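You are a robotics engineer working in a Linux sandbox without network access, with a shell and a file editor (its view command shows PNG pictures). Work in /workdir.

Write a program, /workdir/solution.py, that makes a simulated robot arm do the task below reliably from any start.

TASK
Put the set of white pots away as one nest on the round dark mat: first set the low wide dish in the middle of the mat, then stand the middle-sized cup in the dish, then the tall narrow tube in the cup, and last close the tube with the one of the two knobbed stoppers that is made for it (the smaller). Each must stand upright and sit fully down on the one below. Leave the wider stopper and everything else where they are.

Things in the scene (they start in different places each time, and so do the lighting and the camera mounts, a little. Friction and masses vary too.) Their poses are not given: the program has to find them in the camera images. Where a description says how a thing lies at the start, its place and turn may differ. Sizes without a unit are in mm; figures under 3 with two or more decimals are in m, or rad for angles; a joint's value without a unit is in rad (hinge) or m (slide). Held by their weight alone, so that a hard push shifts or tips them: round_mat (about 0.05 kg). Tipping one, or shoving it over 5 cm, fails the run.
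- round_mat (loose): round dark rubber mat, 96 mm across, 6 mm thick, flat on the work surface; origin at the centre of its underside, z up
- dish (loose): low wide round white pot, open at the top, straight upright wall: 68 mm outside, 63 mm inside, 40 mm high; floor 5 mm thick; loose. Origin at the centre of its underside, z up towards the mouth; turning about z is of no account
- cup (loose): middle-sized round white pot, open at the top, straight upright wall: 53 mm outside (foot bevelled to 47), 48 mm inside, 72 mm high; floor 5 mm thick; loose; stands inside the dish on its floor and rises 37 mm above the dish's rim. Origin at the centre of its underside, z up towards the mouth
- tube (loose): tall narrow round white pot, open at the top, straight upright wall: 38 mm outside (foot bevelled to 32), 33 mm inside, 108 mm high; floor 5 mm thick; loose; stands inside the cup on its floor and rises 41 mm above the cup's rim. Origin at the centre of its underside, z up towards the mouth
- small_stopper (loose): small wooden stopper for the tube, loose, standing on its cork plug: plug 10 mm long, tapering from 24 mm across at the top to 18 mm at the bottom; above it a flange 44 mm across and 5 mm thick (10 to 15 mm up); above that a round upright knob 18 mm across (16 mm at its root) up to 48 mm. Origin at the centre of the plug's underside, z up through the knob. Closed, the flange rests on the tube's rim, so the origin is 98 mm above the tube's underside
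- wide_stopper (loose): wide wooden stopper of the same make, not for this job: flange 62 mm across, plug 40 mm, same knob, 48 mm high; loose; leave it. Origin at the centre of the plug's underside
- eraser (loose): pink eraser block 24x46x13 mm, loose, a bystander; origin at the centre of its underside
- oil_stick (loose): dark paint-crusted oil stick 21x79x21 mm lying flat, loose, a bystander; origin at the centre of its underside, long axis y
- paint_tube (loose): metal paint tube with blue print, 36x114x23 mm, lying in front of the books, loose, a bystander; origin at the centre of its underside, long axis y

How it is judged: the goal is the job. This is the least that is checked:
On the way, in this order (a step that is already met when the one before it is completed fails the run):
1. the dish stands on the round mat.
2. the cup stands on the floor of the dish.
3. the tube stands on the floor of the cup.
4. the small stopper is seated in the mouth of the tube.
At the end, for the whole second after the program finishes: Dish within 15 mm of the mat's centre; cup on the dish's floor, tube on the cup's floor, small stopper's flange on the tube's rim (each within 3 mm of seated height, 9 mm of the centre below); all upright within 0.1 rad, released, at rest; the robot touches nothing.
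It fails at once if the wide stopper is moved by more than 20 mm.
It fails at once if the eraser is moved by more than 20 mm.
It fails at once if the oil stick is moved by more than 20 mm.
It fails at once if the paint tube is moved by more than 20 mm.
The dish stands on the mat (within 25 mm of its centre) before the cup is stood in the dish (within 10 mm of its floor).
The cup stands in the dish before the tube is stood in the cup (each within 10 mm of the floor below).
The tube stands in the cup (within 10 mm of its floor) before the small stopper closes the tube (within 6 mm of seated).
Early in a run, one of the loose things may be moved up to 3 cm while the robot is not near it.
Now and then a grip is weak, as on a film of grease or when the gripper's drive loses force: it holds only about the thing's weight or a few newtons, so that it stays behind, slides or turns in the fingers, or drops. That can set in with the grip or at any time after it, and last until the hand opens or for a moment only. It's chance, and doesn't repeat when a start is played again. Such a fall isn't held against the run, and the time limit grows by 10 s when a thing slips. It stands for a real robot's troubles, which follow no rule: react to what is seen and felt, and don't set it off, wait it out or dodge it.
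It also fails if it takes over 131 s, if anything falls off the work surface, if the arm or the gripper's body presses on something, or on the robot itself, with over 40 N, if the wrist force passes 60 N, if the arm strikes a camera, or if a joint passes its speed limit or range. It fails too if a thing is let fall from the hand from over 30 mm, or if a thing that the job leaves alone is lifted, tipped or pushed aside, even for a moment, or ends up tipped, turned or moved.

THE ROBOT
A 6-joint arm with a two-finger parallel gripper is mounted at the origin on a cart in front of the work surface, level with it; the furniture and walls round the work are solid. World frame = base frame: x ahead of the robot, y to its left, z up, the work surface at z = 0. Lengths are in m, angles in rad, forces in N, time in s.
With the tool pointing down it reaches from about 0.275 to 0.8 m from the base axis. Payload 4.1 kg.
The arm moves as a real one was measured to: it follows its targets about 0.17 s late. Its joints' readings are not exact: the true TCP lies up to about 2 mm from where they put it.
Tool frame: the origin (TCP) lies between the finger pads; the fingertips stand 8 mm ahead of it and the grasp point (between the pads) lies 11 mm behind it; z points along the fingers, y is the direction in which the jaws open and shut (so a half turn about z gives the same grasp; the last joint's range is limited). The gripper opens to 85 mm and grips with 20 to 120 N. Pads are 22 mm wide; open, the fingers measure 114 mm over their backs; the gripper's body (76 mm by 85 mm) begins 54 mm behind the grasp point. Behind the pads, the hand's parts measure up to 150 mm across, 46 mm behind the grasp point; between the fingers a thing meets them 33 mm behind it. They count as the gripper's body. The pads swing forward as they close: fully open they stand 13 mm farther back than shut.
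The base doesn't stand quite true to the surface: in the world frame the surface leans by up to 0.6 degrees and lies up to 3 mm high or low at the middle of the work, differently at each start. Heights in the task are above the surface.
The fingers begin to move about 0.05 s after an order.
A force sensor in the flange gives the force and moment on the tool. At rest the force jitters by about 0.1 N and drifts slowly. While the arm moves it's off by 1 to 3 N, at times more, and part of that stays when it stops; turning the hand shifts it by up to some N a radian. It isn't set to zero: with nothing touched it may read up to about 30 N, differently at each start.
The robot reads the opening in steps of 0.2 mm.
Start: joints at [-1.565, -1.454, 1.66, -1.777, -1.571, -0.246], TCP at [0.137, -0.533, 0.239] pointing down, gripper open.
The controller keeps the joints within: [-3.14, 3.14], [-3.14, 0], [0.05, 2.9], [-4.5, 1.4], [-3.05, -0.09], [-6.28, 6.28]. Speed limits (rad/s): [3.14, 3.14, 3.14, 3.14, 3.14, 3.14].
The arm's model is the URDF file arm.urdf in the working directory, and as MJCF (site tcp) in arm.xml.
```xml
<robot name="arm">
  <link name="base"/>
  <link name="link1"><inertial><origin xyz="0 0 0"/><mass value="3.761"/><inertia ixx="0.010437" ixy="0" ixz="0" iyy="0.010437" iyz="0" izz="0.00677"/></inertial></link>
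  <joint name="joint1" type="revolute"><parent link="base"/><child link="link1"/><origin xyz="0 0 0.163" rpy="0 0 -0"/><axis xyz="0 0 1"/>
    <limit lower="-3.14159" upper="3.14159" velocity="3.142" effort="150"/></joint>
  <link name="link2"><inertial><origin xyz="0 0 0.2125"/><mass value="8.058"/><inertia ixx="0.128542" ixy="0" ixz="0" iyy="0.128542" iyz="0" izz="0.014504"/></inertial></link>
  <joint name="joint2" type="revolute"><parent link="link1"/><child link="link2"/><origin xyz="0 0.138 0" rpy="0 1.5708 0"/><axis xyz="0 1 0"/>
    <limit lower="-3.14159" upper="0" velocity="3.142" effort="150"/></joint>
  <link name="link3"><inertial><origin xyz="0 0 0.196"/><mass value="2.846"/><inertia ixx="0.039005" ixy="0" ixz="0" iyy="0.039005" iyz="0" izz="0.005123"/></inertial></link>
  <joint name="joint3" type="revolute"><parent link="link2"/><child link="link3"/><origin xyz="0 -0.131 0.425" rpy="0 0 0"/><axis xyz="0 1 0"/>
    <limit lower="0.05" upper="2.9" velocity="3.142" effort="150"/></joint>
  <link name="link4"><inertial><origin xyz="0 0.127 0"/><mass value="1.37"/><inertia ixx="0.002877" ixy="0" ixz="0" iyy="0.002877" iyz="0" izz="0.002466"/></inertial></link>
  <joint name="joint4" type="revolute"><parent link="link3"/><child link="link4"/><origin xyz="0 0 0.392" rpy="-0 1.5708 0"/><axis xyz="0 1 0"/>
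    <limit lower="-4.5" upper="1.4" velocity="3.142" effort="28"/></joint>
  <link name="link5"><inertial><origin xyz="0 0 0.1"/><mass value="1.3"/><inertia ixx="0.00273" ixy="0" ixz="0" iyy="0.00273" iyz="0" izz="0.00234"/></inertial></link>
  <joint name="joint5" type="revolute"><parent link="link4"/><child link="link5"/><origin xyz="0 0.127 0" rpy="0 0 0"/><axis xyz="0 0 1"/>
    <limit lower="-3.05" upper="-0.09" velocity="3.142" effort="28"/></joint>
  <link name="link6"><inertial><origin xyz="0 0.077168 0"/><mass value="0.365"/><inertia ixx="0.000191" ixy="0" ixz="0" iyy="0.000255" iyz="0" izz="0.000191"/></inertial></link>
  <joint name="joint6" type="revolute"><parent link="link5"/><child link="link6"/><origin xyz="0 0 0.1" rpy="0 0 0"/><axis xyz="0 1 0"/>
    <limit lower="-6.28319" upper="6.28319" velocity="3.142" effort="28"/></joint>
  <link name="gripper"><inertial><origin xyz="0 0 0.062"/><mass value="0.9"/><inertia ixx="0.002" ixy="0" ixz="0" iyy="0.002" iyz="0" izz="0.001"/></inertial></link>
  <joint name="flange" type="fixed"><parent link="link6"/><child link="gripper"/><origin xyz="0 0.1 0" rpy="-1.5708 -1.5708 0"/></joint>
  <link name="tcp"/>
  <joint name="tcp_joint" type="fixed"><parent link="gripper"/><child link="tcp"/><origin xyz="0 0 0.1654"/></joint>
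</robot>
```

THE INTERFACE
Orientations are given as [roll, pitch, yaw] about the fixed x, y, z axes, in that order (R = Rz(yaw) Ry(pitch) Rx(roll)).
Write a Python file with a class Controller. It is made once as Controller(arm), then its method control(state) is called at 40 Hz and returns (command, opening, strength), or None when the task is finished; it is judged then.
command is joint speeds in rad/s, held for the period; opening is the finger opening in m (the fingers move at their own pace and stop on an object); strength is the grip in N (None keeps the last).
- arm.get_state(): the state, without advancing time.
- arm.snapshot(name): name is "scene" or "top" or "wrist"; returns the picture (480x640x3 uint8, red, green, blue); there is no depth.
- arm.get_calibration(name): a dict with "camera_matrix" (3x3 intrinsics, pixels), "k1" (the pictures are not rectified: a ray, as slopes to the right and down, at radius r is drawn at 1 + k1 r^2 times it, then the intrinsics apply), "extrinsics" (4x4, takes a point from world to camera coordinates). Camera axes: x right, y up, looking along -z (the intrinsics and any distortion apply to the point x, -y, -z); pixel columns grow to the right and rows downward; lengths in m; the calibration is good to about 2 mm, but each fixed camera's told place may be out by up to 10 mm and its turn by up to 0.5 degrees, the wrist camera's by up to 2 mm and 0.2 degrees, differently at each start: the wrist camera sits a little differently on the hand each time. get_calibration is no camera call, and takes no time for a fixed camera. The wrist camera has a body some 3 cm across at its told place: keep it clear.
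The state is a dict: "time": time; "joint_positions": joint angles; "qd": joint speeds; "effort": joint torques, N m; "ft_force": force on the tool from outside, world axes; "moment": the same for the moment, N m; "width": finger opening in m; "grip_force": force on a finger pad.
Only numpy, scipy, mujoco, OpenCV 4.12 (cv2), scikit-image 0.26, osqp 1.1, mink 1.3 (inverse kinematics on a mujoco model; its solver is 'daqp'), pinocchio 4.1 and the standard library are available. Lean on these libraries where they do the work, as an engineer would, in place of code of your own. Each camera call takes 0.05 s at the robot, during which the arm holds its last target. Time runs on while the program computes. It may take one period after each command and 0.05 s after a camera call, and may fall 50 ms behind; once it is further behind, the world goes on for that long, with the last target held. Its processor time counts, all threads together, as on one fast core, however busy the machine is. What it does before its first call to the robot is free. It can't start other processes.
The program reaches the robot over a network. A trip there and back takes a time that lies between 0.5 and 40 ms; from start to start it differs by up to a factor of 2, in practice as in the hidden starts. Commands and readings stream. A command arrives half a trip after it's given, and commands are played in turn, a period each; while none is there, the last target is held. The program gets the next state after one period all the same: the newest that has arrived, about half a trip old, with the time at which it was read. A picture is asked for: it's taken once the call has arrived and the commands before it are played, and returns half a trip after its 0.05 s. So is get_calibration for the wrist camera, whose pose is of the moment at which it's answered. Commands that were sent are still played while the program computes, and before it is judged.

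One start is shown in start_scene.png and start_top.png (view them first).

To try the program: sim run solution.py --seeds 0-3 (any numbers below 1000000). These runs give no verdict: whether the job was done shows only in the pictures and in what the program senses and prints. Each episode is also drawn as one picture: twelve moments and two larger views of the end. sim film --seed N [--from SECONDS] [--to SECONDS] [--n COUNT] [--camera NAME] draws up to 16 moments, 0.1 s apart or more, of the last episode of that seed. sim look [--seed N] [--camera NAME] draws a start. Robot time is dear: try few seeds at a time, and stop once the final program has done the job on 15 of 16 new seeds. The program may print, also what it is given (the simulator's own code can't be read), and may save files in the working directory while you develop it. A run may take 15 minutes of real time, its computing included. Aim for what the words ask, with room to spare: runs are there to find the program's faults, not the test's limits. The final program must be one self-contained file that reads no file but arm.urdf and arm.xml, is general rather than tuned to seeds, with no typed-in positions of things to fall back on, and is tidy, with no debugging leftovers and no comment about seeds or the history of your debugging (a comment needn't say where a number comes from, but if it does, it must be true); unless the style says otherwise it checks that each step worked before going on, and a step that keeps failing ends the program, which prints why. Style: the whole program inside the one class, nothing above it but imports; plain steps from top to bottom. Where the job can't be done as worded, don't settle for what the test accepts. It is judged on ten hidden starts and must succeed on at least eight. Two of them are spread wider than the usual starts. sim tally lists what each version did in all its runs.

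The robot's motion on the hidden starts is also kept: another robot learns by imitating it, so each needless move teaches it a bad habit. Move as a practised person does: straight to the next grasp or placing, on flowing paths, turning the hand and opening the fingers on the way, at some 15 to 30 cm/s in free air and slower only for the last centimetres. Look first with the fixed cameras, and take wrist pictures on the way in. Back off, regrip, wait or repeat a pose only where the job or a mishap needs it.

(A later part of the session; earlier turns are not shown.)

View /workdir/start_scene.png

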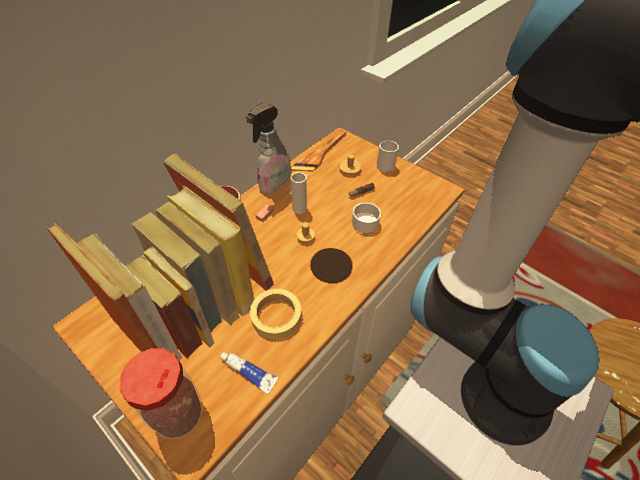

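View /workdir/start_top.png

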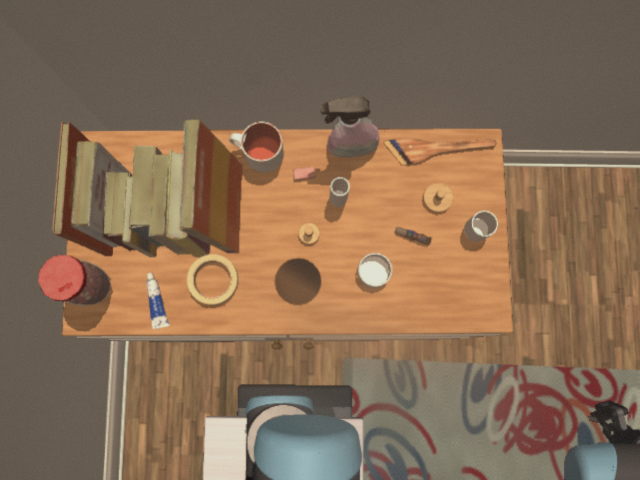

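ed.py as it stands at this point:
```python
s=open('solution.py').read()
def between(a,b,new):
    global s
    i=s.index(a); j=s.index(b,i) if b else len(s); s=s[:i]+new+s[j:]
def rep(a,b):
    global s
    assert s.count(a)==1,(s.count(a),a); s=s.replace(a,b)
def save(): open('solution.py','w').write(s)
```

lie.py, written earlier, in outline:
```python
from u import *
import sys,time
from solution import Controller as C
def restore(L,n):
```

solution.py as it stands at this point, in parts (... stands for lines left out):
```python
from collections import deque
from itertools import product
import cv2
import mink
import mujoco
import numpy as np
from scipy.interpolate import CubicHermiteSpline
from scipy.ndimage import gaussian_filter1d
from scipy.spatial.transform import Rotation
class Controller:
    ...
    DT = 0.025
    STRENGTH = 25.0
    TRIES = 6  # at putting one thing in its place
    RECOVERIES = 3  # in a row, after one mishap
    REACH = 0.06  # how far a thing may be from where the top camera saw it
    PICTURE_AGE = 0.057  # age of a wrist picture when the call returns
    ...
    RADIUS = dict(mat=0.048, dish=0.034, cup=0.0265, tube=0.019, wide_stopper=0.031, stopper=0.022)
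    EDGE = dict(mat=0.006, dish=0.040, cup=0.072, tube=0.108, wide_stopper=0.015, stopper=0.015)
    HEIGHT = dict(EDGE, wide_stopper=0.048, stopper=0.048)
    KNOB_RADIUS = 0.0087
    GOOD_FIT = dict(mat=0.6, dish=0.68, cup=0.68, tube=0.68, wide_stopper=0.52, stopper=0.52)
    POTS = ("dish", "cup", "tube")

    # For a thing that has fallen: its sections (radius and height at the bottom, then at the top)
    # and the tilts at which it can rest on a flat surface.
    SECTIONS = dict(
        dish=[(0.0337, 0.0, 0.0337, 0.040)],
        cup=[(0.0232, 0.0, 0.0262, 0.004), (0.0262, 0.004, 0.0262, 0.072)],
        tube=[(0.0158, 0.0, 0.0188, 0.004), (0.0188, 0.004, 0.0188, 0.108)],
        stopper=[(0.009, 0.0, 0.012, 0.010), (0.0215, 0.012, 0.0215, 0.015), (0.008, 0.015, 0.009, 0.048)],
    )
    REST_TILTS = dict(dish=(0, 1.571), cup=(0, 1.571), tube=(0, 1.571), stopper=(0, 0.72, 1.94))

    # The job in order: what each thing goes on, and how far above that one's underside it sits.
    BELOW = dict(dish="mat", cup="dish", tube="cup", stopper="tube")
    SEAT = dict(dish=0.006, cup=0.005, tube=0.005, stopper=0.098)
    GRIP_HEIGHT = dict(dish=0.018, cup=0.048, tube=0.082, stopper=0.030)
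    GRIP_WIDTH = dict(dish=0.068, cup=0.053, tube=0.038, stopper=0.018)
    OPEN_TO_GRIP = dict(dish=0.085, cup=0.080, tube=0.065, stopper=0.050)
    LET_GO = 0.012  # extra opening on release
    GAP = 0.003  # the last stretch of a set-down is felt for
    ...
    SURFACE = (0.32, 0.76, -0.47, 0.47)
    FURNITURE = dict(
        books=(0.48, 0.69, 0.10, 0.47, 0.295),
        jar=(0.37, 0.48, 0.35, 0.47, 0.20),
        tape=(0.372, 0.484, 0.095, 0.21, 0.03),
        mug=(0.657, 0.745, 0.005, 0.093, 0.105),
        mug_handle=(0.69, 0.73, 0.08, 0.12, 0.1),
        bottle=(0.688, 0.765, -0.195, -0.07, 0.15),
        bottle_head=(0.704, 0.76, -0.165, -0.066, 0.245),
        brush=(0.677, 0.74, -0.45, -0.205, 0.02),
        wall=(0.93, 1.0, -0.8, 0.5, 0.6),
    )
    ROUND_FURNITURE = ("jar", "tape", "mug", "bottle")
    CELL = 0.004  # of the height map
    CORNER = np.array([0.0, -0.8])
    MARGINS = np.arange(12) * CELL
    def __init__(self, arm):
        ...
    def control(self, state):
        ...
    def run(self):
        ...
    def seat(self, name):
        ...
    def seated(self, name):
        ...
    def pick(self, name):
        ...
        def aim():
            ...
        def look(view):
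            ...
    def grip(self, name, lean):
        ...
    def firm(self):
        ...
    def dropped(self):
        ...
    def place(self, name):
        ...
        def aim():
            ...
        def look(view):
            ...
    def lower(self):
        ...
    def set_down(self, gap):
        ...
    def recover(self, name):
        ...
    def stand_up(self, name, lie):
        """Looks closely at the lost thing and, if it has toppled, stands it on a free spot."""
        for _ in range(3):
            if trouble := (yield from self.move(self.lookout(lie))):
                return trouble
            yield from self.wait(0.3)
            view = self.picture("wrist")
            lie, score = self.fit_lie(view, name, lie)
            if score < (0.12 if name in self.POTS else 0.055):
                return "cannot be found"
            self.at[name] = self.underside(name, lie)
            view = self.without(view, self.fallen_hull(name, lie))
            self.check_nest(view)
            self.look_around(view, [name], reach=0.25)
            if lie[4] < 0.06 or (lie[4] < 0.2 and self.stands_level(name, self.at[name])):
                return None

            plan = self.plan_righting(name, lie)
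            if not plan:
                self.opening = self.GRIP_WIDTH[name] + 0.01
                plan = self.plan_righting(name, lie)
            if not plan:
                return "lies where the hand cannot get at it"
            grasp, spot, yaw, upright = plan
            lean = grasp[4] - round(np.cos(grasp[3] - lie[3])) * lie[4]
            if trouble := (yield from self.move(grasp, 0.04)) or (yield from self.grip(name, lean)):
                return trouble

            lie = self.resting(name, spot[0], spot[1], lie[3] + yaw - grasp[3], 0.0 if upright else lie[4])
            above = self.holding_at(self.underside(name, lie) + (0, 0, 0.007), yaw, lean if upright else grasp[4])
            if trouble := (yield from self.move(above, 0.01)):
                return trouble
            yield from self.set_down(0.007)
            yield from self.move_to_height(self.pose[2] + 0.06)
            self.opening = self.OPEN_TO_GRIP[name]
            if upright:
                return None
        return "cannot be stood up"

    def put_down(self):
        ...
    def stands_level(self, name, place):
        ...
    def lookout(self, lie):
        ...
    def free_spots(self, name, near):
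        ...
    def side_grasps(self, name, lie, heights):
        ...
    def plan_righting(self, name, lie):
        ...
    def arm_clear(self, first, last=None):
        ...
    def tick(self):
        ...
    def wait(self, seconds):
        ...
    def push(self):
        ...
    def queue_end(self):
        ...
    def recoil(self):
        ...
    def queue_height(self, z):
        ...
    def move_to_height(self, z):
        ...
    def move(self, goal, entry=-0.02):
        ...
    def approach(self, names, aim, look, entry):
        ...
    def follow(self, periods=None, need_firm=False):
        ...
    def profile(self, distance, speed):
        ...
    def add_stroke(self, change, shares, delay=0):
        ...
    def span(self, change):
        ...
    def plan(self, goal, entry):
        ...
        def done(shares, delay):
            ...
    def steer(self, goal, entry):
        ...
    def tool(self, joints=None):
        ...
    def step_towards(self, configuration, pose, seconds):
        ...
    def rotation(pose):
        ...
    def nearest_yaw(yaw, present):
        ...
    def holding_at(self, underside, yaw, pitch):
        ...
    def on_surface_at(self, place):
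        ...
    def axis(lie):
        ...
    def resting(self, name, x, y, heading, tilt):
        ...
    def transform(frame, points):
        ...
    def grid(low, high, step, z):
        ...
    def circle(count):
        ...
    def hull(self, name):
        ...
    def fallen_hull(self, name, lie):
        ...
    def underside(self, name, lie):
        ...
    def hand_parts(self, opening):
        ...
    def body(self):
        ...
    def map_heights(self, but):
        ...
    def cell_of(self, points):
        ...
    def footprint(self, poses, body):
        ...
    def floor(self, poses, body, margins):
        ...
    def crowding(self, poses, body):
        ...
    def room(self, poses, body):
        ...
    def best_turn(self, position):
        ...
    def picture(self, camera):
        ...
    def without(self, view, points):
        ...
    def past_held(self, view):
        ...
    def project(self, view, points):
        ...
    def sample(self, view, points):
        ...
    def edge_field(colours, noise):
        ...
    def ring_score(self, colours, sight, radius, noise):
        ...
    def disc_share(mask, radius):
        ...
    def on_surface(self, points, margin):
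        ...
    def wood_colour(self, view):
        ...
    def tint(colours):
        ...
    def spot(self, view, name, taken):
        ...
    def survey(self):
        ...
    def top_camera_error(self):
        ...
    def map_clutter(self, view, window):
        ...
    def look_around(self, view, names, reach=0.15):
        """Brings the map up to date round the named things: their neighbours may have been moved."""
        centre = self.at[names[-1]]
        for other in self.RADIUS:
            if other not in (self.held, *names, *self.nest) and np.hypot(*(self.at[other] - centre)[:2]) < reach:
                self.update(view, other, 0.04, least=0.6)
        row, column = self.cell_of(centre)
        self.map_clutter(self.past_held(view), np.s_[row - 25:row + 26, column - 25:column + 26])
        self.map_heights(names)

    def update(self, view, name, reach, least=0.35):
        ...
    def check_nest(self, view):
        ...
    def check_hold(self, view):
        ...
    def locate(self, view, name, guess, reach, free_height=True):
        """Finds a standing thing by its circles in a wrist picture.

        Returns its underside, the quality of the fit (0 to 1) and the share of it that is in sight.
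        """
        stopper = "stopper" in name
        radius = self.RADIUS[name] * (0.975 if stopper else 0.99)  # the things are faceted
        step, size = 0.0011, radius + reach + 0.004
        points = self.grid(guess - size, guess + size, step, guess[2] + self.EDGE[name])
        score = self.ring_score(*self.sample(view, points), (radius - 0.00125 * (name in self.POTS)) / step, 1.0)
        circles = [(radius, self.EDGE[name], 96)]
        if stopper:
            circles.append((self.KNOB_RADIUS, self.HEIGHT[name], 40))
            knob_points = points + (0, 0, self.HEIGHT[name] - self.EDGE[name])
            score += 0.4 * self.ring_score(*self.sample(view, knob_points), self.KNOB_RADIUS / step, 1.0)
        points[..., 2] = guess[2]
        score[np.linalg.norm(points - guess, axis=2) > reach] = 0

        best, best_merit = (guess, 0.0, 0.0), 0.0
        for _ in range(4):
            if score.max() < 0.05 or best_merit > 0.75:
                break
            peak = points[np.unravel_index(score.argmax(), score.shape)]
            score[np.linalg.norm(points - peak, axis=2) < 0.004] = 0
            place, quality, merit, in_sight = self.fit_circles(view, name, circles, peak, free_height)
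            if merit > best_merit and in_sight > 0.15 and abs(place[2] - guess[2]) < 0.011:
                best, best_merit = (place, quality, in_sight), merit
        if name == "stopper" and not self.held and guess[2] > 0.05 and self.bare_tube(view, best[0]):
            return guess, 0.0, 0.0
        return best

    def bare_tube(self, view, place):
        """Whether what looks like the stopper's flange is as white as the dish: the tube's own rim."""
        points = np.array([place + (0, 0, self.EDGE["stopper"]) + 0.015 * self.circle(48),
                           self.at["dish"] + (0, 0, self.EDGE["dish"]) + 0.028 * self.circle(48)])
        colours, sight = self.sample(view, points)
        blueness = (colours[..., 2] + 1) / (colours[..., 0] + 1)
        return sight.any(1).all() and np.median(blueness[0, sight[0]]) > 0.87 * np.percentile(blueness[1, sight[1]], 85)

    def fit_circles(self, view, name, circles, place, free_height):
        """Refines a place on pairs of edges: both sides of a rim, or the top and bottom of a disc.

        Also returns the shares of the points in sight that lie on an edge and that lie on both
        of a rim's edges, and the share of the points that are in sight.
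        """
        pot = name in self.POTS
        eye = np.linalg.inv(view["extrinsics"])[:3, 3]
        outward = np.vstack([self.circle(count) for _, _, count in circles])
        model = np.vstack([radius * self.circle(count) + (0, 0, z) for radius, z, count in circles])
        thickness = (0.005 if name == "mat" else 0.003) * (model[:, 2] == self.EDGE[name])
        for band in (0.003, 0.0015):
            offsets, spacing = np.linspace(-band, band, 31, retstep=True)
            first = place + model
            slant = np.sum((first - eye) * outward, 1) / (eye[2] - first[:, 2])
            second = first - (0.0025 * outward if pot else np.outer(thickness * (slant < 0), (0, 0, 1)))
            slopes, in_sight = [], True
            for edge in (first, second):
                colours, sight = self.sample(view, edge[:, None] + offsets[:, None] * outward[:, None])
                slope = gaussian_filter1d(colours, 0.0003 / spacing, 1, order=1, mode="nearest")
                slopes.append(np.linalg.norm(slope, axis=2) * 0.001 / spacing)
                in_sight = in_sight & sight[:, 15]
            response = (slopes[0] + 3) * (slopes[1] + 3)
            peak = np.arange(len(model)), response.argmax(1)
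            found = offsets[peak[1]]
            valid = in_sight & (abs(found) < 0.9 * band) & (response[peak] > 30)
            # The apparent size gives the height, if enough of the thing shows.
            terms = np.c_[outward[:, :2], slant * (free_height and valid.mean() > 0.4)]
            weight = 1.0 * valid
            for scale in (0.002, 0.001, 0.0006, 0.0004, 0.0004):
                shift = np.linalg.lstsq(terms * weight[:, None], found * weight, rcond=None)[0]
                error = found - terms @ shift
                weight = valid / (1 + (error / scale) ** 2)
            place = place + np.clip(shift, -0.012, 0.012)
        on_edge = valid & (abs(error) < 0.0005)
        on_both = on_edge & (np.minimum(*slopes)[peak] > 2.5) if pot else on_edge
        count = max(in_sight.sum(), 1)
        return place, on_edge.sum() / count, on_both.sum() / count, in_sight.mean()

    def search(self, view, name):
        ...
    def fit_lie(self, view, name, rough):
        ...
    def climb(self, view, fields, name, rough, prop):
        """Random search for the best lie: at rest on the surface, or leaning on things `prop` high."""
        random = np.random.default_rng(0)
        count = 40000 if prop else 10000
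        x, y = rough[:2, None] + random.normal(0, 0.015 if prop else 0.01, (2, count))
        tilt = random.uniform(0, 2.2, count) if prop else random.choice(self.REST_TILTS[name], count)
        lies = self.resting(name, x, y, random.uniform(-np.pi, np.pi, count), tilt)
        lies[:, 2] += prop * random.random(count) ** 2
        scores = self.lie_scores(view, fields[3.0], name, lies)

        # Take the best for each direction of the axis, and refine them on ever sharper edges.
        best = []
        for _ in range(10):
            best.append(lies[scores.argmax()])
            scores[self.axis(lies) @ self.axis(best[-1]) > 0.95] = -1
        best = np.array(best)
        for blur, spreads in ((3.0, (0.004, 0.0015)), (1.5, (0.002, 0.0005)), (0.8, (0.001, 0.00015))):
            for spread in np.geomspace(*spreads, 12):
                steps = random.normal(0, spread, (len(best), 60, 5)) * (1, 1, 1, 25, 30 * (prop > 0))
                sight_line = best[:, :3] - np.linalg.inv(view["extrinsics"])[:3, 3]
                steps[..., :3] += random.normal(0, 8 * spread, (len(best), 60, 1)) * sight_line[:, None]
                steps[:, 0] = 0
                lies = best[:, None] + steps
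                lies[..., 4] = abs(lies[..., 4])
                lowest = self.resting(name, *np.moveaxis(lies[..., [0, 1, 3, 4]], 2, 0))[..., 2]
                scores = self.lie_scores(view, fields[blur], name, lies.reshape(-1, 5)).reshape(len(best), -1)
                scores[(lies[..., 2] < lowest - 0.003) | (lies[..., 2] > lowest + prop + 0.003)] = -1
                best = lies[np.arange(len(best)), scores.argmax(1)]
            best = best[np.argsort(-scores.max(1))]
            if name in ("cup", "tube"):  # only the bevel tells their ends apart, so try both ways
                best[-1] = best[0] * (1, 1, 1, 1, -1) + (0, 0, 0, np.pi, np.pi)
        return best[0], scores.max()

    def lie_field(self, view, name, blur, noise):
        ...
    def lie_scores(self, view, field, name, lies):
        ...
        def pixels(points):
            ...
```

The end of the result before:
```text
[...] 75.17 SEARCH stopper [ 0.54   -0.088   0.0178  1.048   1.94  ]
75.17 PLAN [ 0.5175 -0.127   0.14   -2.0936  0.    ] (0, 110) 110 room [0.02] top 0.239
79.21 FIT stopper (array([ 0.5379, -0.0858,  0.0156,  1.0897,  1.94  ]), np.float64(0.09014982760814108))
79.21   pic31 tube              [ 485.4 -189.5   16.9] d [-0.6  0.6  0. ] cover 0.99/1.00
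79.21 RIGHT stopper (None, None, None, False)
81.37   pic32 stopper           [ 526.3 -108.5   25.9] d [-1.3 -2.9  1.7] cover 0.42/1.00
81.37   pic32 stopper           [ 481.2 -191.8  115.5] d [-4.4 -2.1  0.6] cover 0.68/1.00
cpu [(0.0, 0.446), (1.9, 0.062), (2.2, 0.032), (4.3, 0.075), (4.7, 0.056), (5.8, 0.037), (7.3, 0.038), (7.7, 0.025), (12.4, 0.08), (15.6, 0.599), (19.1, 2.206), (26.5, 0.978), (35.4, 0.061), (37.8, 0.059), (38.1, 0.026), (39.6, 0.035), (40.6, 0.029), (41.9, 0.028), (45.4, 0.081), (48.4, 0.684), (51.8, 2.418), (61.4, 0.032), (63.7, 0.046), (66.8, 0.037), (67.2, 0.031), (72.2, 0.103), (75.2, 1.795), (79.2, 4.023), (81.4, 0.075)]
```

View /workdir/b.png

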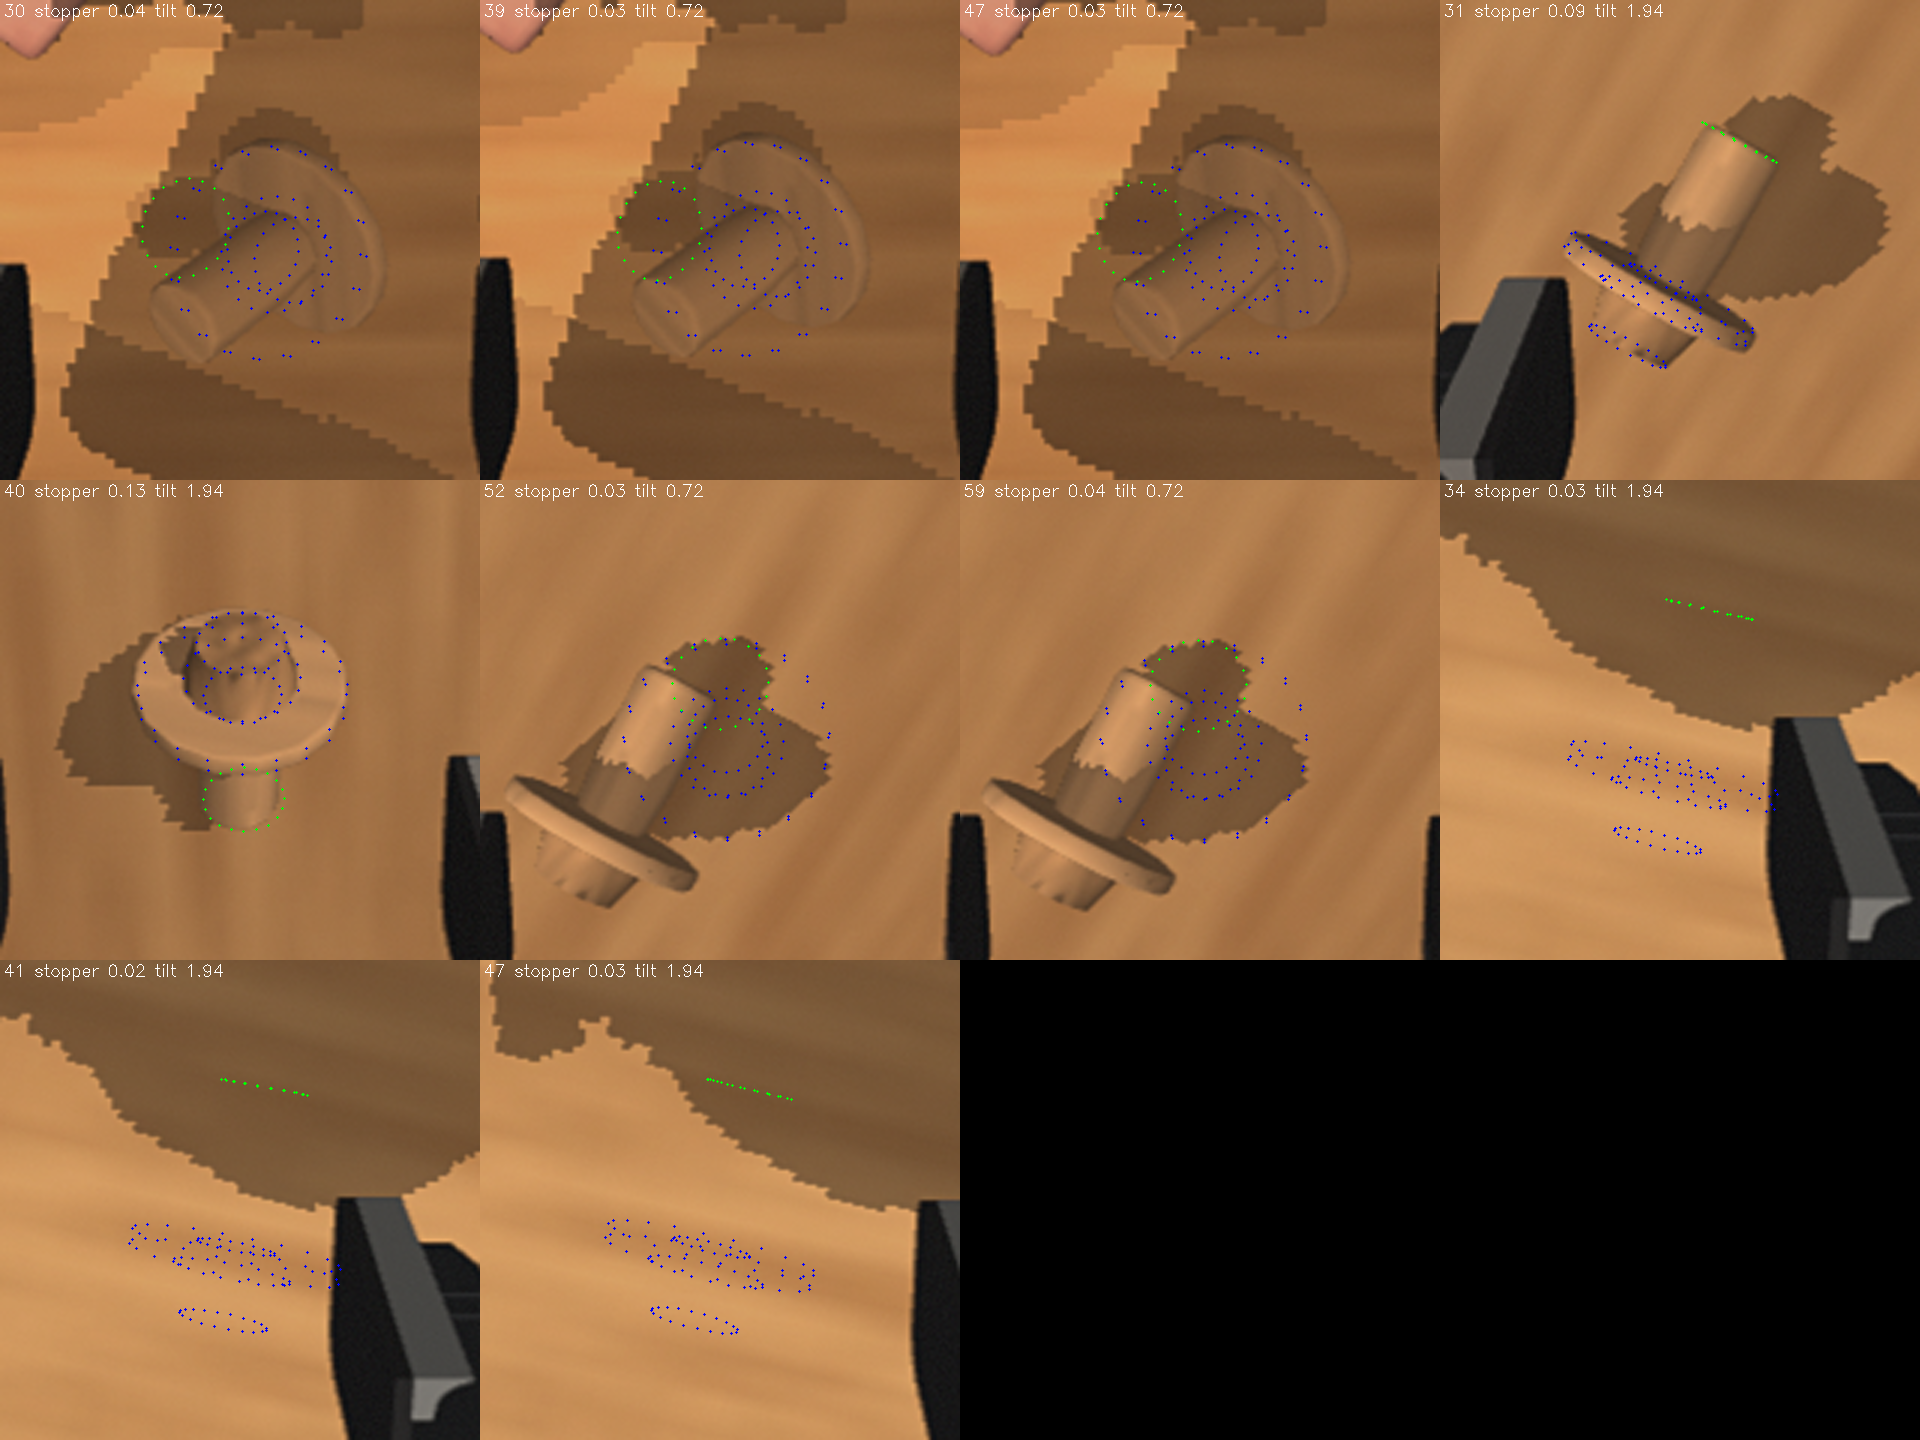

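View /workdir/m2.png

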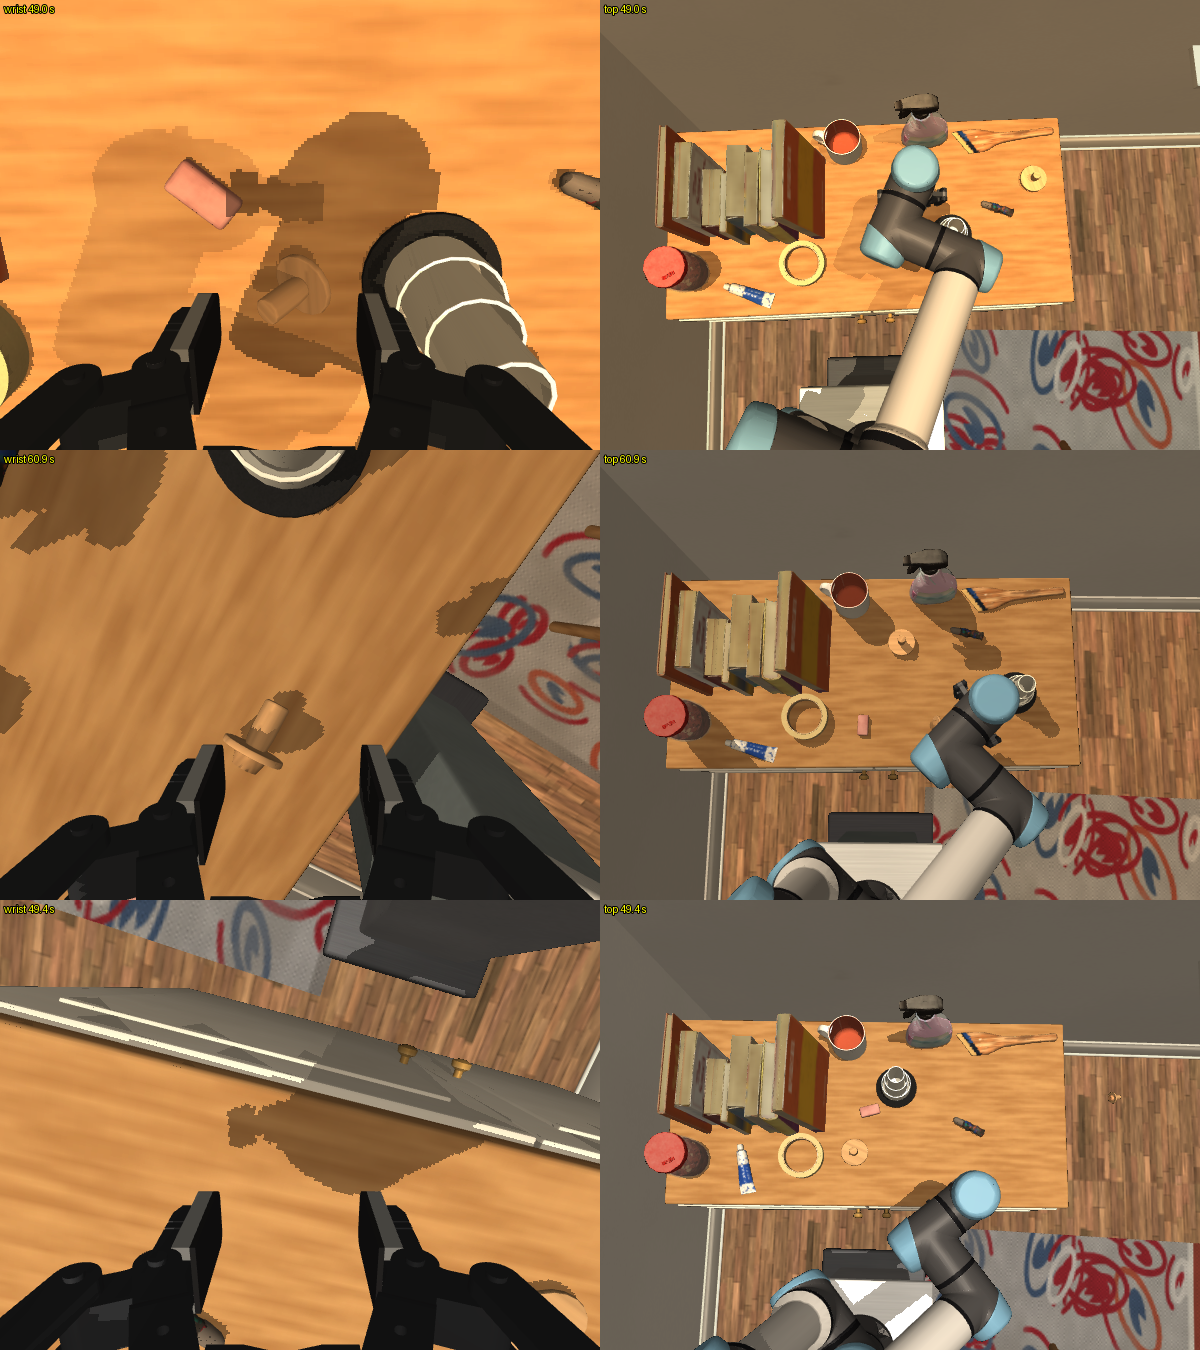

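```bash
cd /workdir; python - <<'E'
from ed import *
rep("(0.0215, 0.012, 0.0215, 0.015)","(0.0207, 0.010, 0.0216, 0.015)")
rep("(0, 0.72, 1.94)","(0, 0.7, 1.94)")
between("    def bare_tube(","    def fit_circles(",'''    def bare_tube(self, view, place):
        """Whether what looks like the stopper's flange is as white as the cup: the tube's own rim."""
        flange = self.sample(view, (place + (0, 0, self.EDGE["stopper"]) + 0.015 * self.circle(48))[None])
        cup = self.sample(self.without(view, place + self.hull("stopper")),
                          (self.at["cup"] + (0, 0, self.EDGE["cup"]) + 0.024 * self.circle(48))[None])
        blueness = [(colours[sight, 2] + 1) / (colours[sight, 0] + 1) for colours, sight in (flange, cup)]
        return min(map(len, blueness)) > 0 and np.median(blueness[0]) > 0.87 * np.percentile(blueness[1], 25)

''')
rep("count = 40000 if prop else 10000","count = 15000 if name in self.POTS and not prop else 50000")
rep("random.normal(0, 0.015 if prop else 0.01, (2, count))","random.normal(0, 0.015, (2, count))")
rep('''        for _ in range(10):
            best.append(lies[scores.argmax()])
            scores[self.axis(lies) @ self.axis(best[-1]) > 0.95] = -1
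''','''        axes = self.axis(lies)
        for _ in range(32):
            i = scores.argmax()
            best.append(lies[i])
            scores[(axes @ axes[i] > 0.97) & (np.linalg.norm(lies[:, :3] - lies[i, :3], axis=1) < 0.008)] = -1
''')
rep("# Take the best for each direction of the axis, and refine them on ever sharper edges.","# Take the best distinct ones and refine them on ever sharper edges, dropping the worse half.")
rep("best = best[np.argsort(-scores.max(1))]","best = best[np.argsort(-scores.max(1))[:len(best) // 2]]")
rep('''            if trouble := (yield from self.move(grasp, 0.04)) or (yield from self.grip(name, lean)):
                return trouble

            lie = self.resting(name, spot[0], spot[1], lie[3] + yaw - grasp[3], 0.0 if upright else lie[4])
            above = self.holding_at(self.underside(name, lie) + (0, 0, 0.007), yaw, lean if upright else grasp[4])
            if trouble := (yield from self.move(above, 0.01)):
                return trouble
            yield from self.set_down(0.007)
            yield from self.move_to_height(self.pose[2] + 0.06)
            self.opening = self.OPEN_TO_GRIP[name]
            if upright:
                return None
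''','''            wanted = self.resting(name, spot[0], spot[1], lie[3] + yaw - grasp[3], 0.0 if upright else lie[4])
            above, pitch = self.underside(name, wanted) + (0, 0, 0.007), lean if upright else grasp[4]
            trouble = ((yield from self.move(grasp, 0.04))
                       or (yield from self.grip(name, lean))
                       or (yield from self.move(self.holding_at(above, yaw, pitch), 0.01)))
            if trouble:
                print(f"{name}: {trouble} while standing it up")
                yield from self.put_down()
            else:
                lie = wanted
                yield from self.set_down(0.007)
            self.opening = max(self.opening, self.GRIP_WIDTH[name] + self.LET_GO)
            yield from self.move_to_height(self.pose[2] + 0.06)
            self.opening = self.OPEN_TO_GRIP[name]
            if upright and not trouble:
                return None
''')
rep('''stands it on a free spot."""
        for _ in range(3):''','''stands it on a free spot."""
        for _ in range(4):''')
rep('''            if other not in (self.held, *names, *self.nest) and np.hypot(*(self.at[other] - centre)[:2]) < reach:
                self.update(view, other, 0.04, least=0.6)
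''','''            if other not in (self.held, *names, *self.nest) and np.hypot(*(self.at[other] - centre)[:2]) < reach:
                rim = self.at[other] + (0, 0, self.EDGE[other]) + self.RADIUS[other] * self.circle(16)
                if self.sample(self.past_held(view), rim[None])[1].mean() > 0.4:
                    self.update(view, other, 0.04, least=0.55)
''')
save()
E
cat > t.py <<'E'
from lie import *
s=C(None)
for f in sorted(glob.glob('data/r*'))[int(sys.argv[1]):]:
  L=load(f)
  for n in L['notes']:
    if n['kind']=='locate' and n['name']=='cup' and n['reach']==.012: s.at['cup']=n['res'][0]
    if n['kind']=='locate' and n['name']=='stopper' and not n['held'] and n['guess'][2]>.05 and n['res'][1]>.5 and n['res'][2]>.4:
        v=dict(L['cal']['wrist'],extrinsics=n['ext'],image=L['pics'][n['pic']]['im'],sight=np.unpackbits(n['sight']).reshape(480,640));p=n['res'][0]
        a=s.sample(v,(p+(0,0,.015)+.015*s.circle(48))[None]);b=s.sample(s.without(v,p+s.hull('stopper')),(s.at['cup']+(0,0,.072)+.024*s.circle(48))[None]);b=[(c[g,2]+1)/(c[g,0]+1) for c,g in (a,b)]
        print(n['reach'],round(n['res'][1],2),s.bare_tube(v,p),len(b[1]),np.median(b[0])/np.percentile(b[1],25))
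E
python t.py 6;  python lie.py data/r17992218126* data/r179922181270* data/r1799221119761409440.pkl data/r17992187934* | grep -v array
```

View /workdir/b.png

```text
0.012 0.82 False 27 0.6669581
0.012 0.72 False 26 0.62992126
0.012 0.63 False 27 0.6510795
0.012 0.82 False 26 0.6335396
0.012 0.72 False 28 0.6276973
0.012 0.77 False 27 0.54505616
0.012 0.73 False 26 0.6854647
0.012 0.85 False 26 0.61681724
0.012 0.64 False 31 0.7015738
0.05 0.51 True 30 1.0127628
stopper [ 0.4868 -0.0952  0.0248  0.      0.    ] [ 0.4891 -0.0907  0.0277  0.6606  0.7   ] 0.043152971562073705 2.47
stopper [ 0.4868 -0.0952  0.0248  0.      0.    ] [ 0.4892 -0.0905  0.0278  0.6311  0.7   ] 0.04330544864975539 2.74
stopper [ 0.4868 -0.0952  0.0248  0.      0.    ] [ 0.4891 -0.0905  0.0279  0.6395  0.7   ] 0.04458354278825577 2.9
stopper [ 0.4588 -0.1992  0.0206  5.24    0.72  ] [ 0.478  -0.1847  0.0108 -1.5827  1.94  ] 0.1314704164305217 2.5
stopper [ 0.408  -0.152   0.0133 -1.5803  1.94  ] [ 0.409  -0.1564  0.0107 -1.6502  1.94  ] 0.0719271331611986 2.38
stopper [ 0.3908 -0.1672  0.0202  5.24    0.72  ] [ 0.409  -0.1513  0.0103 -1.5687  1.94  ] 0.1357015088371743 2.62
stopper [ 0.3908 -0.1672  0.0202  5.24    0.72  ] [ 0.4088 -0.1514  0.0104 -1.5671  1.94  ] 0.13377420450916505 2.56
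cup [ 0.492  -0.044   0.0269  1.572   1.571 ] [ 0.4928 -0.0445  0.0271  1.5593  1.571 ] 0.24316750224733494 3.39
cup [ 0.456  -0.056   0.027   2.0825  1.571 ] [ 0.4572 -0.056   0.027   2.0818  1.571 ] 0.26435090251963755 1.44
tube [ 0.548  -0.124   0.0195  0.786   1.571 ] [ 0.5479 -0.1216  0.0175  0.7378  1.571 ] 0.1994763326066853 3.7
stopper [ 0.54   -0.088   0.0178  1.048   1.94  ] [ 0.5378 -0.0873  0.0206  1.0669  1.94  ] 0.0832891634240106 2.7
    (None, None, None, False)
cup [ 0.488  -0.164   0.0308  4.454   1.571 ] [ 0.4881 -0.1634  0.0302  1.3162  1.571 ] 0.265480756616145 1.29
tube [ 0.492  -0.268   0.0233  5.24    1.571 ] [ 0.4931 -0.2691  0.0221 -1.1492  1.571 ] 0.2695843341266779 3.63
stopper [ 0.492  -0.208   0.0283  0.      0.    ] [ 0.4996 -0.2103  0.0256 -0.4254  0.7   ] 0.16644711849670335 2.59
Traceback (most recent call last):
  File "/workdir/t.py", line 10, in <module>
    print(n['reach'],round(n['res'][1],2),s.bare_tube(v,p),len(b[1]),np.median(b[0])/np.percentile(b[1],25))
                                                                                     ~~~~~~~~~~~~~^^^^^^^^^
IndexError: index -1 is out of bounds for axis 0 with size 0
```

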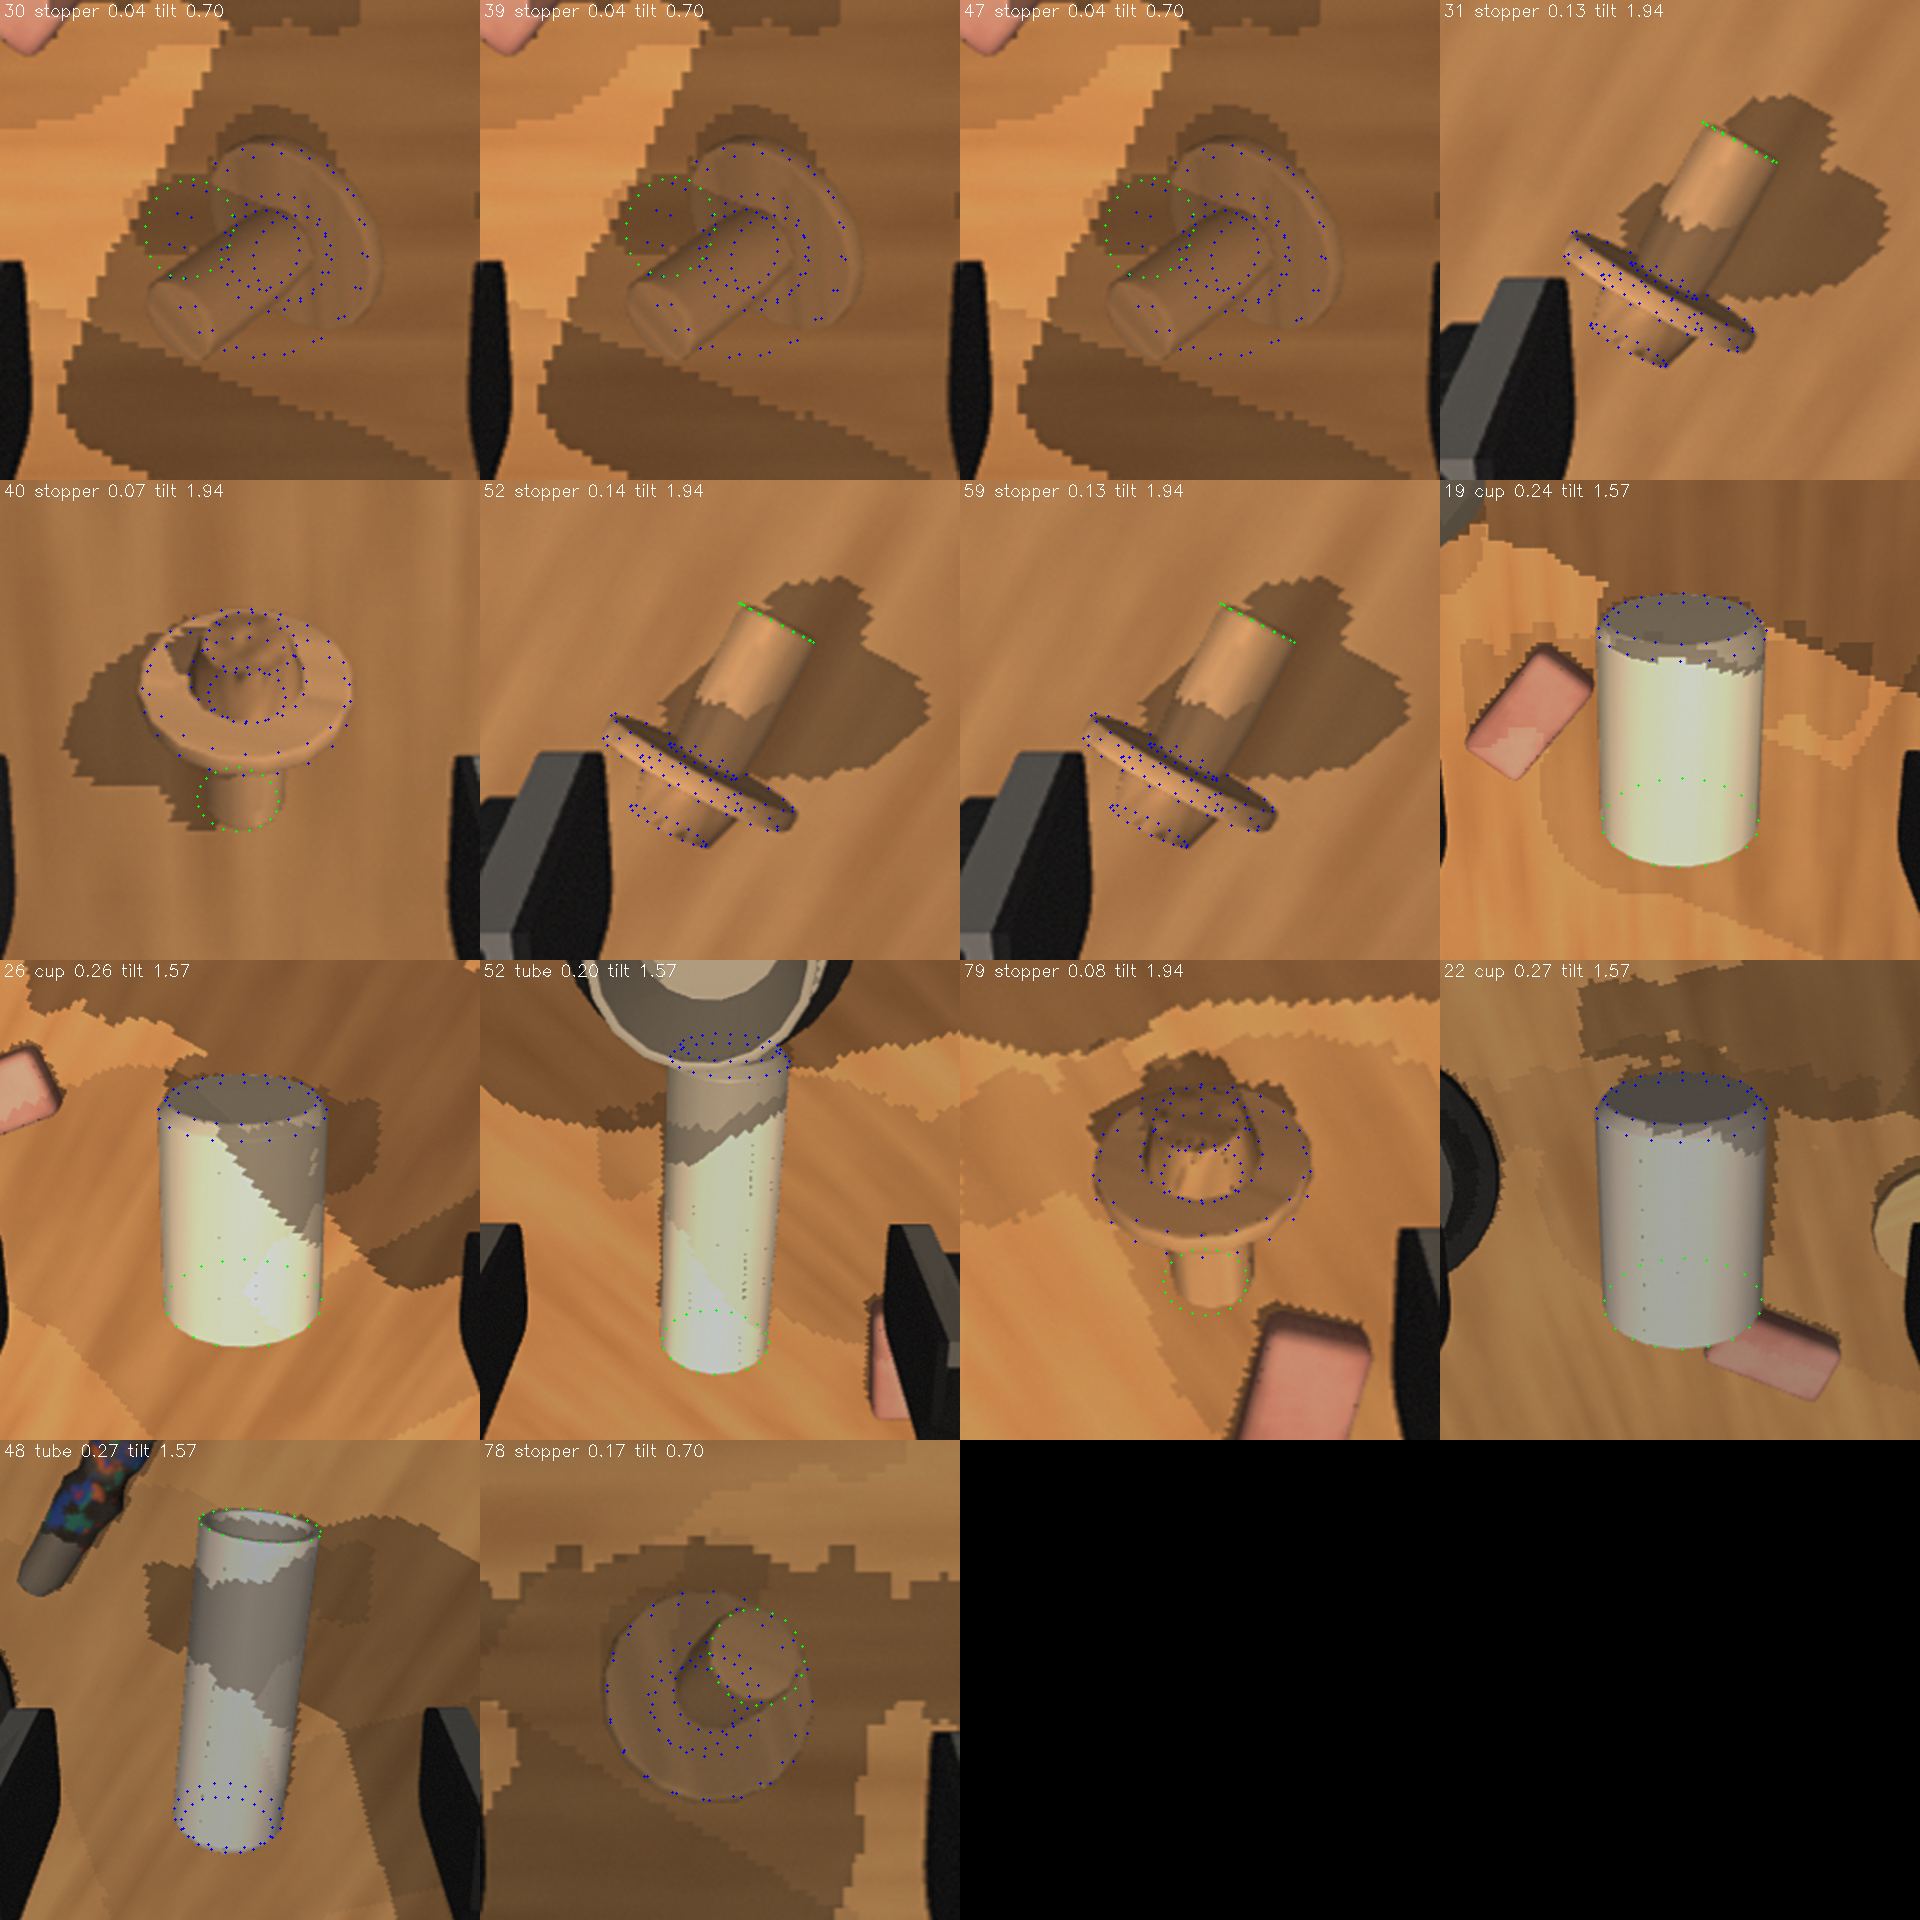

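```bash
cd /workdir; python - <<'E'
from ed import *
between("    def bare_tube(","    def fit_circles(",'''    def capped(self, view, place):
        """Whether what looks like the flange is browner than the cup, and so not the tube's own rim."""
        flange = self.sample(view, (place + (0, 0, self.EDGE["stopper"]) + 0.015 * self.circle(48))[None])
        cup = self.sample(self.without(view, place + self.hull("stopper")),
                          (self.at["cup"] + (0, 0, self.EDGE["cup"]) + 0.024 * self.circle(48))[None])
        blueness = [(colours[sight, 2] + 1) / (colours[sight, 0] + 1) for colours, sight in (flange, cup)]
        return min(map(len, blueness)) > 15 and np.median(blueness[0]) < 0.87 * np.percentile(blueness[1], 25)

''')
rep("and self.bare_tube(view, best[0])","and not self.capped(view, best[0])")
save()
E
sed -i 's/s.bare_tube(v,p),len(b\[1\]).*/s.capped(v,p),len(b[0]),len(b[1]))/' t.py; python t.py 6; cat > t2.py <<'E'
from lie import *
from scipy.optimize import differential_evolution as de
L=load(glob.glob('data/r17992218126*')[0]);n=[n for n in L['notes'] if n['kind']=='fit'][0];s,v=restore(L,n)
ims=[]
for b in (3,1.5,.8):
  F=s.lie_field(v,'stopper',b,1.2/b);c=s.project(v,np.array([.49,-.09,.02])).astype(int);x=F[c[1]-60:c[1]+60,c[0]-60:c[0]+60];ims.append(cv2.resize(np.dstack([x[...,3]*120]+[np.hypot(x[...,0],x[...,1])*255]*2),None,fx=4,fy=4))
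  for col in (0,1):
    if col: F[...,3]=1
    r=de(lambda x:-s.lie_scores(v,F,'stopper',x.T),[(.47,.51),(-.11,-.07),(.018,.03),(1.5,2.8),(.5,.9)],vectorized=True,updating='deferred',popsize=60,maxiter=100,polish=False,seed=0);print(b,col,r.x,r.fun)
cv2.imwrite('b.png',np.hstack(ims).astype(np.uint8))
E
python t2.py
```

View /workdir/b.png

```text
0.012 0.82 True 43 27
0.012 0.72 True 40 26
0.012 0.63 True 40 27
0.012 0.82 True 42 26
0.012 0.72 True 40 28
0.012 0.77 True 39 27
0.012 0.73 True 41 26
0.012 0.85 True 39 26
0.012 0.64 True 42 31
0.05 0.51 False 48 30
0.05 0.51 False 48 0
0.05 0.51 False 48 0
0.05 0.68 False 48 0
3 0 [ 0.483  -0.094   0.0253  1.7398  0.5   ] -0.051385981626701945
3 1 [ 0.483  -0.094   0.0253  1.7398  0.5   ] -0.051385981626701945
1.5 0 [ 0.4807 -0.0929  0.0184  1.783   0.7445] -0.10365292148120421
1.5 1 [ 0.4807 -0.0929  0.0184  1.783   0.7445] -0.10365292148120421
0.8 0 [ 0.4817 -0.093   0.0203  1.7859  0.7429] -0.09869516221561883
0.8 1 [ 0.4817 -0.093   0.0203  1.7859  0.7429] -0.09869516221561883
```

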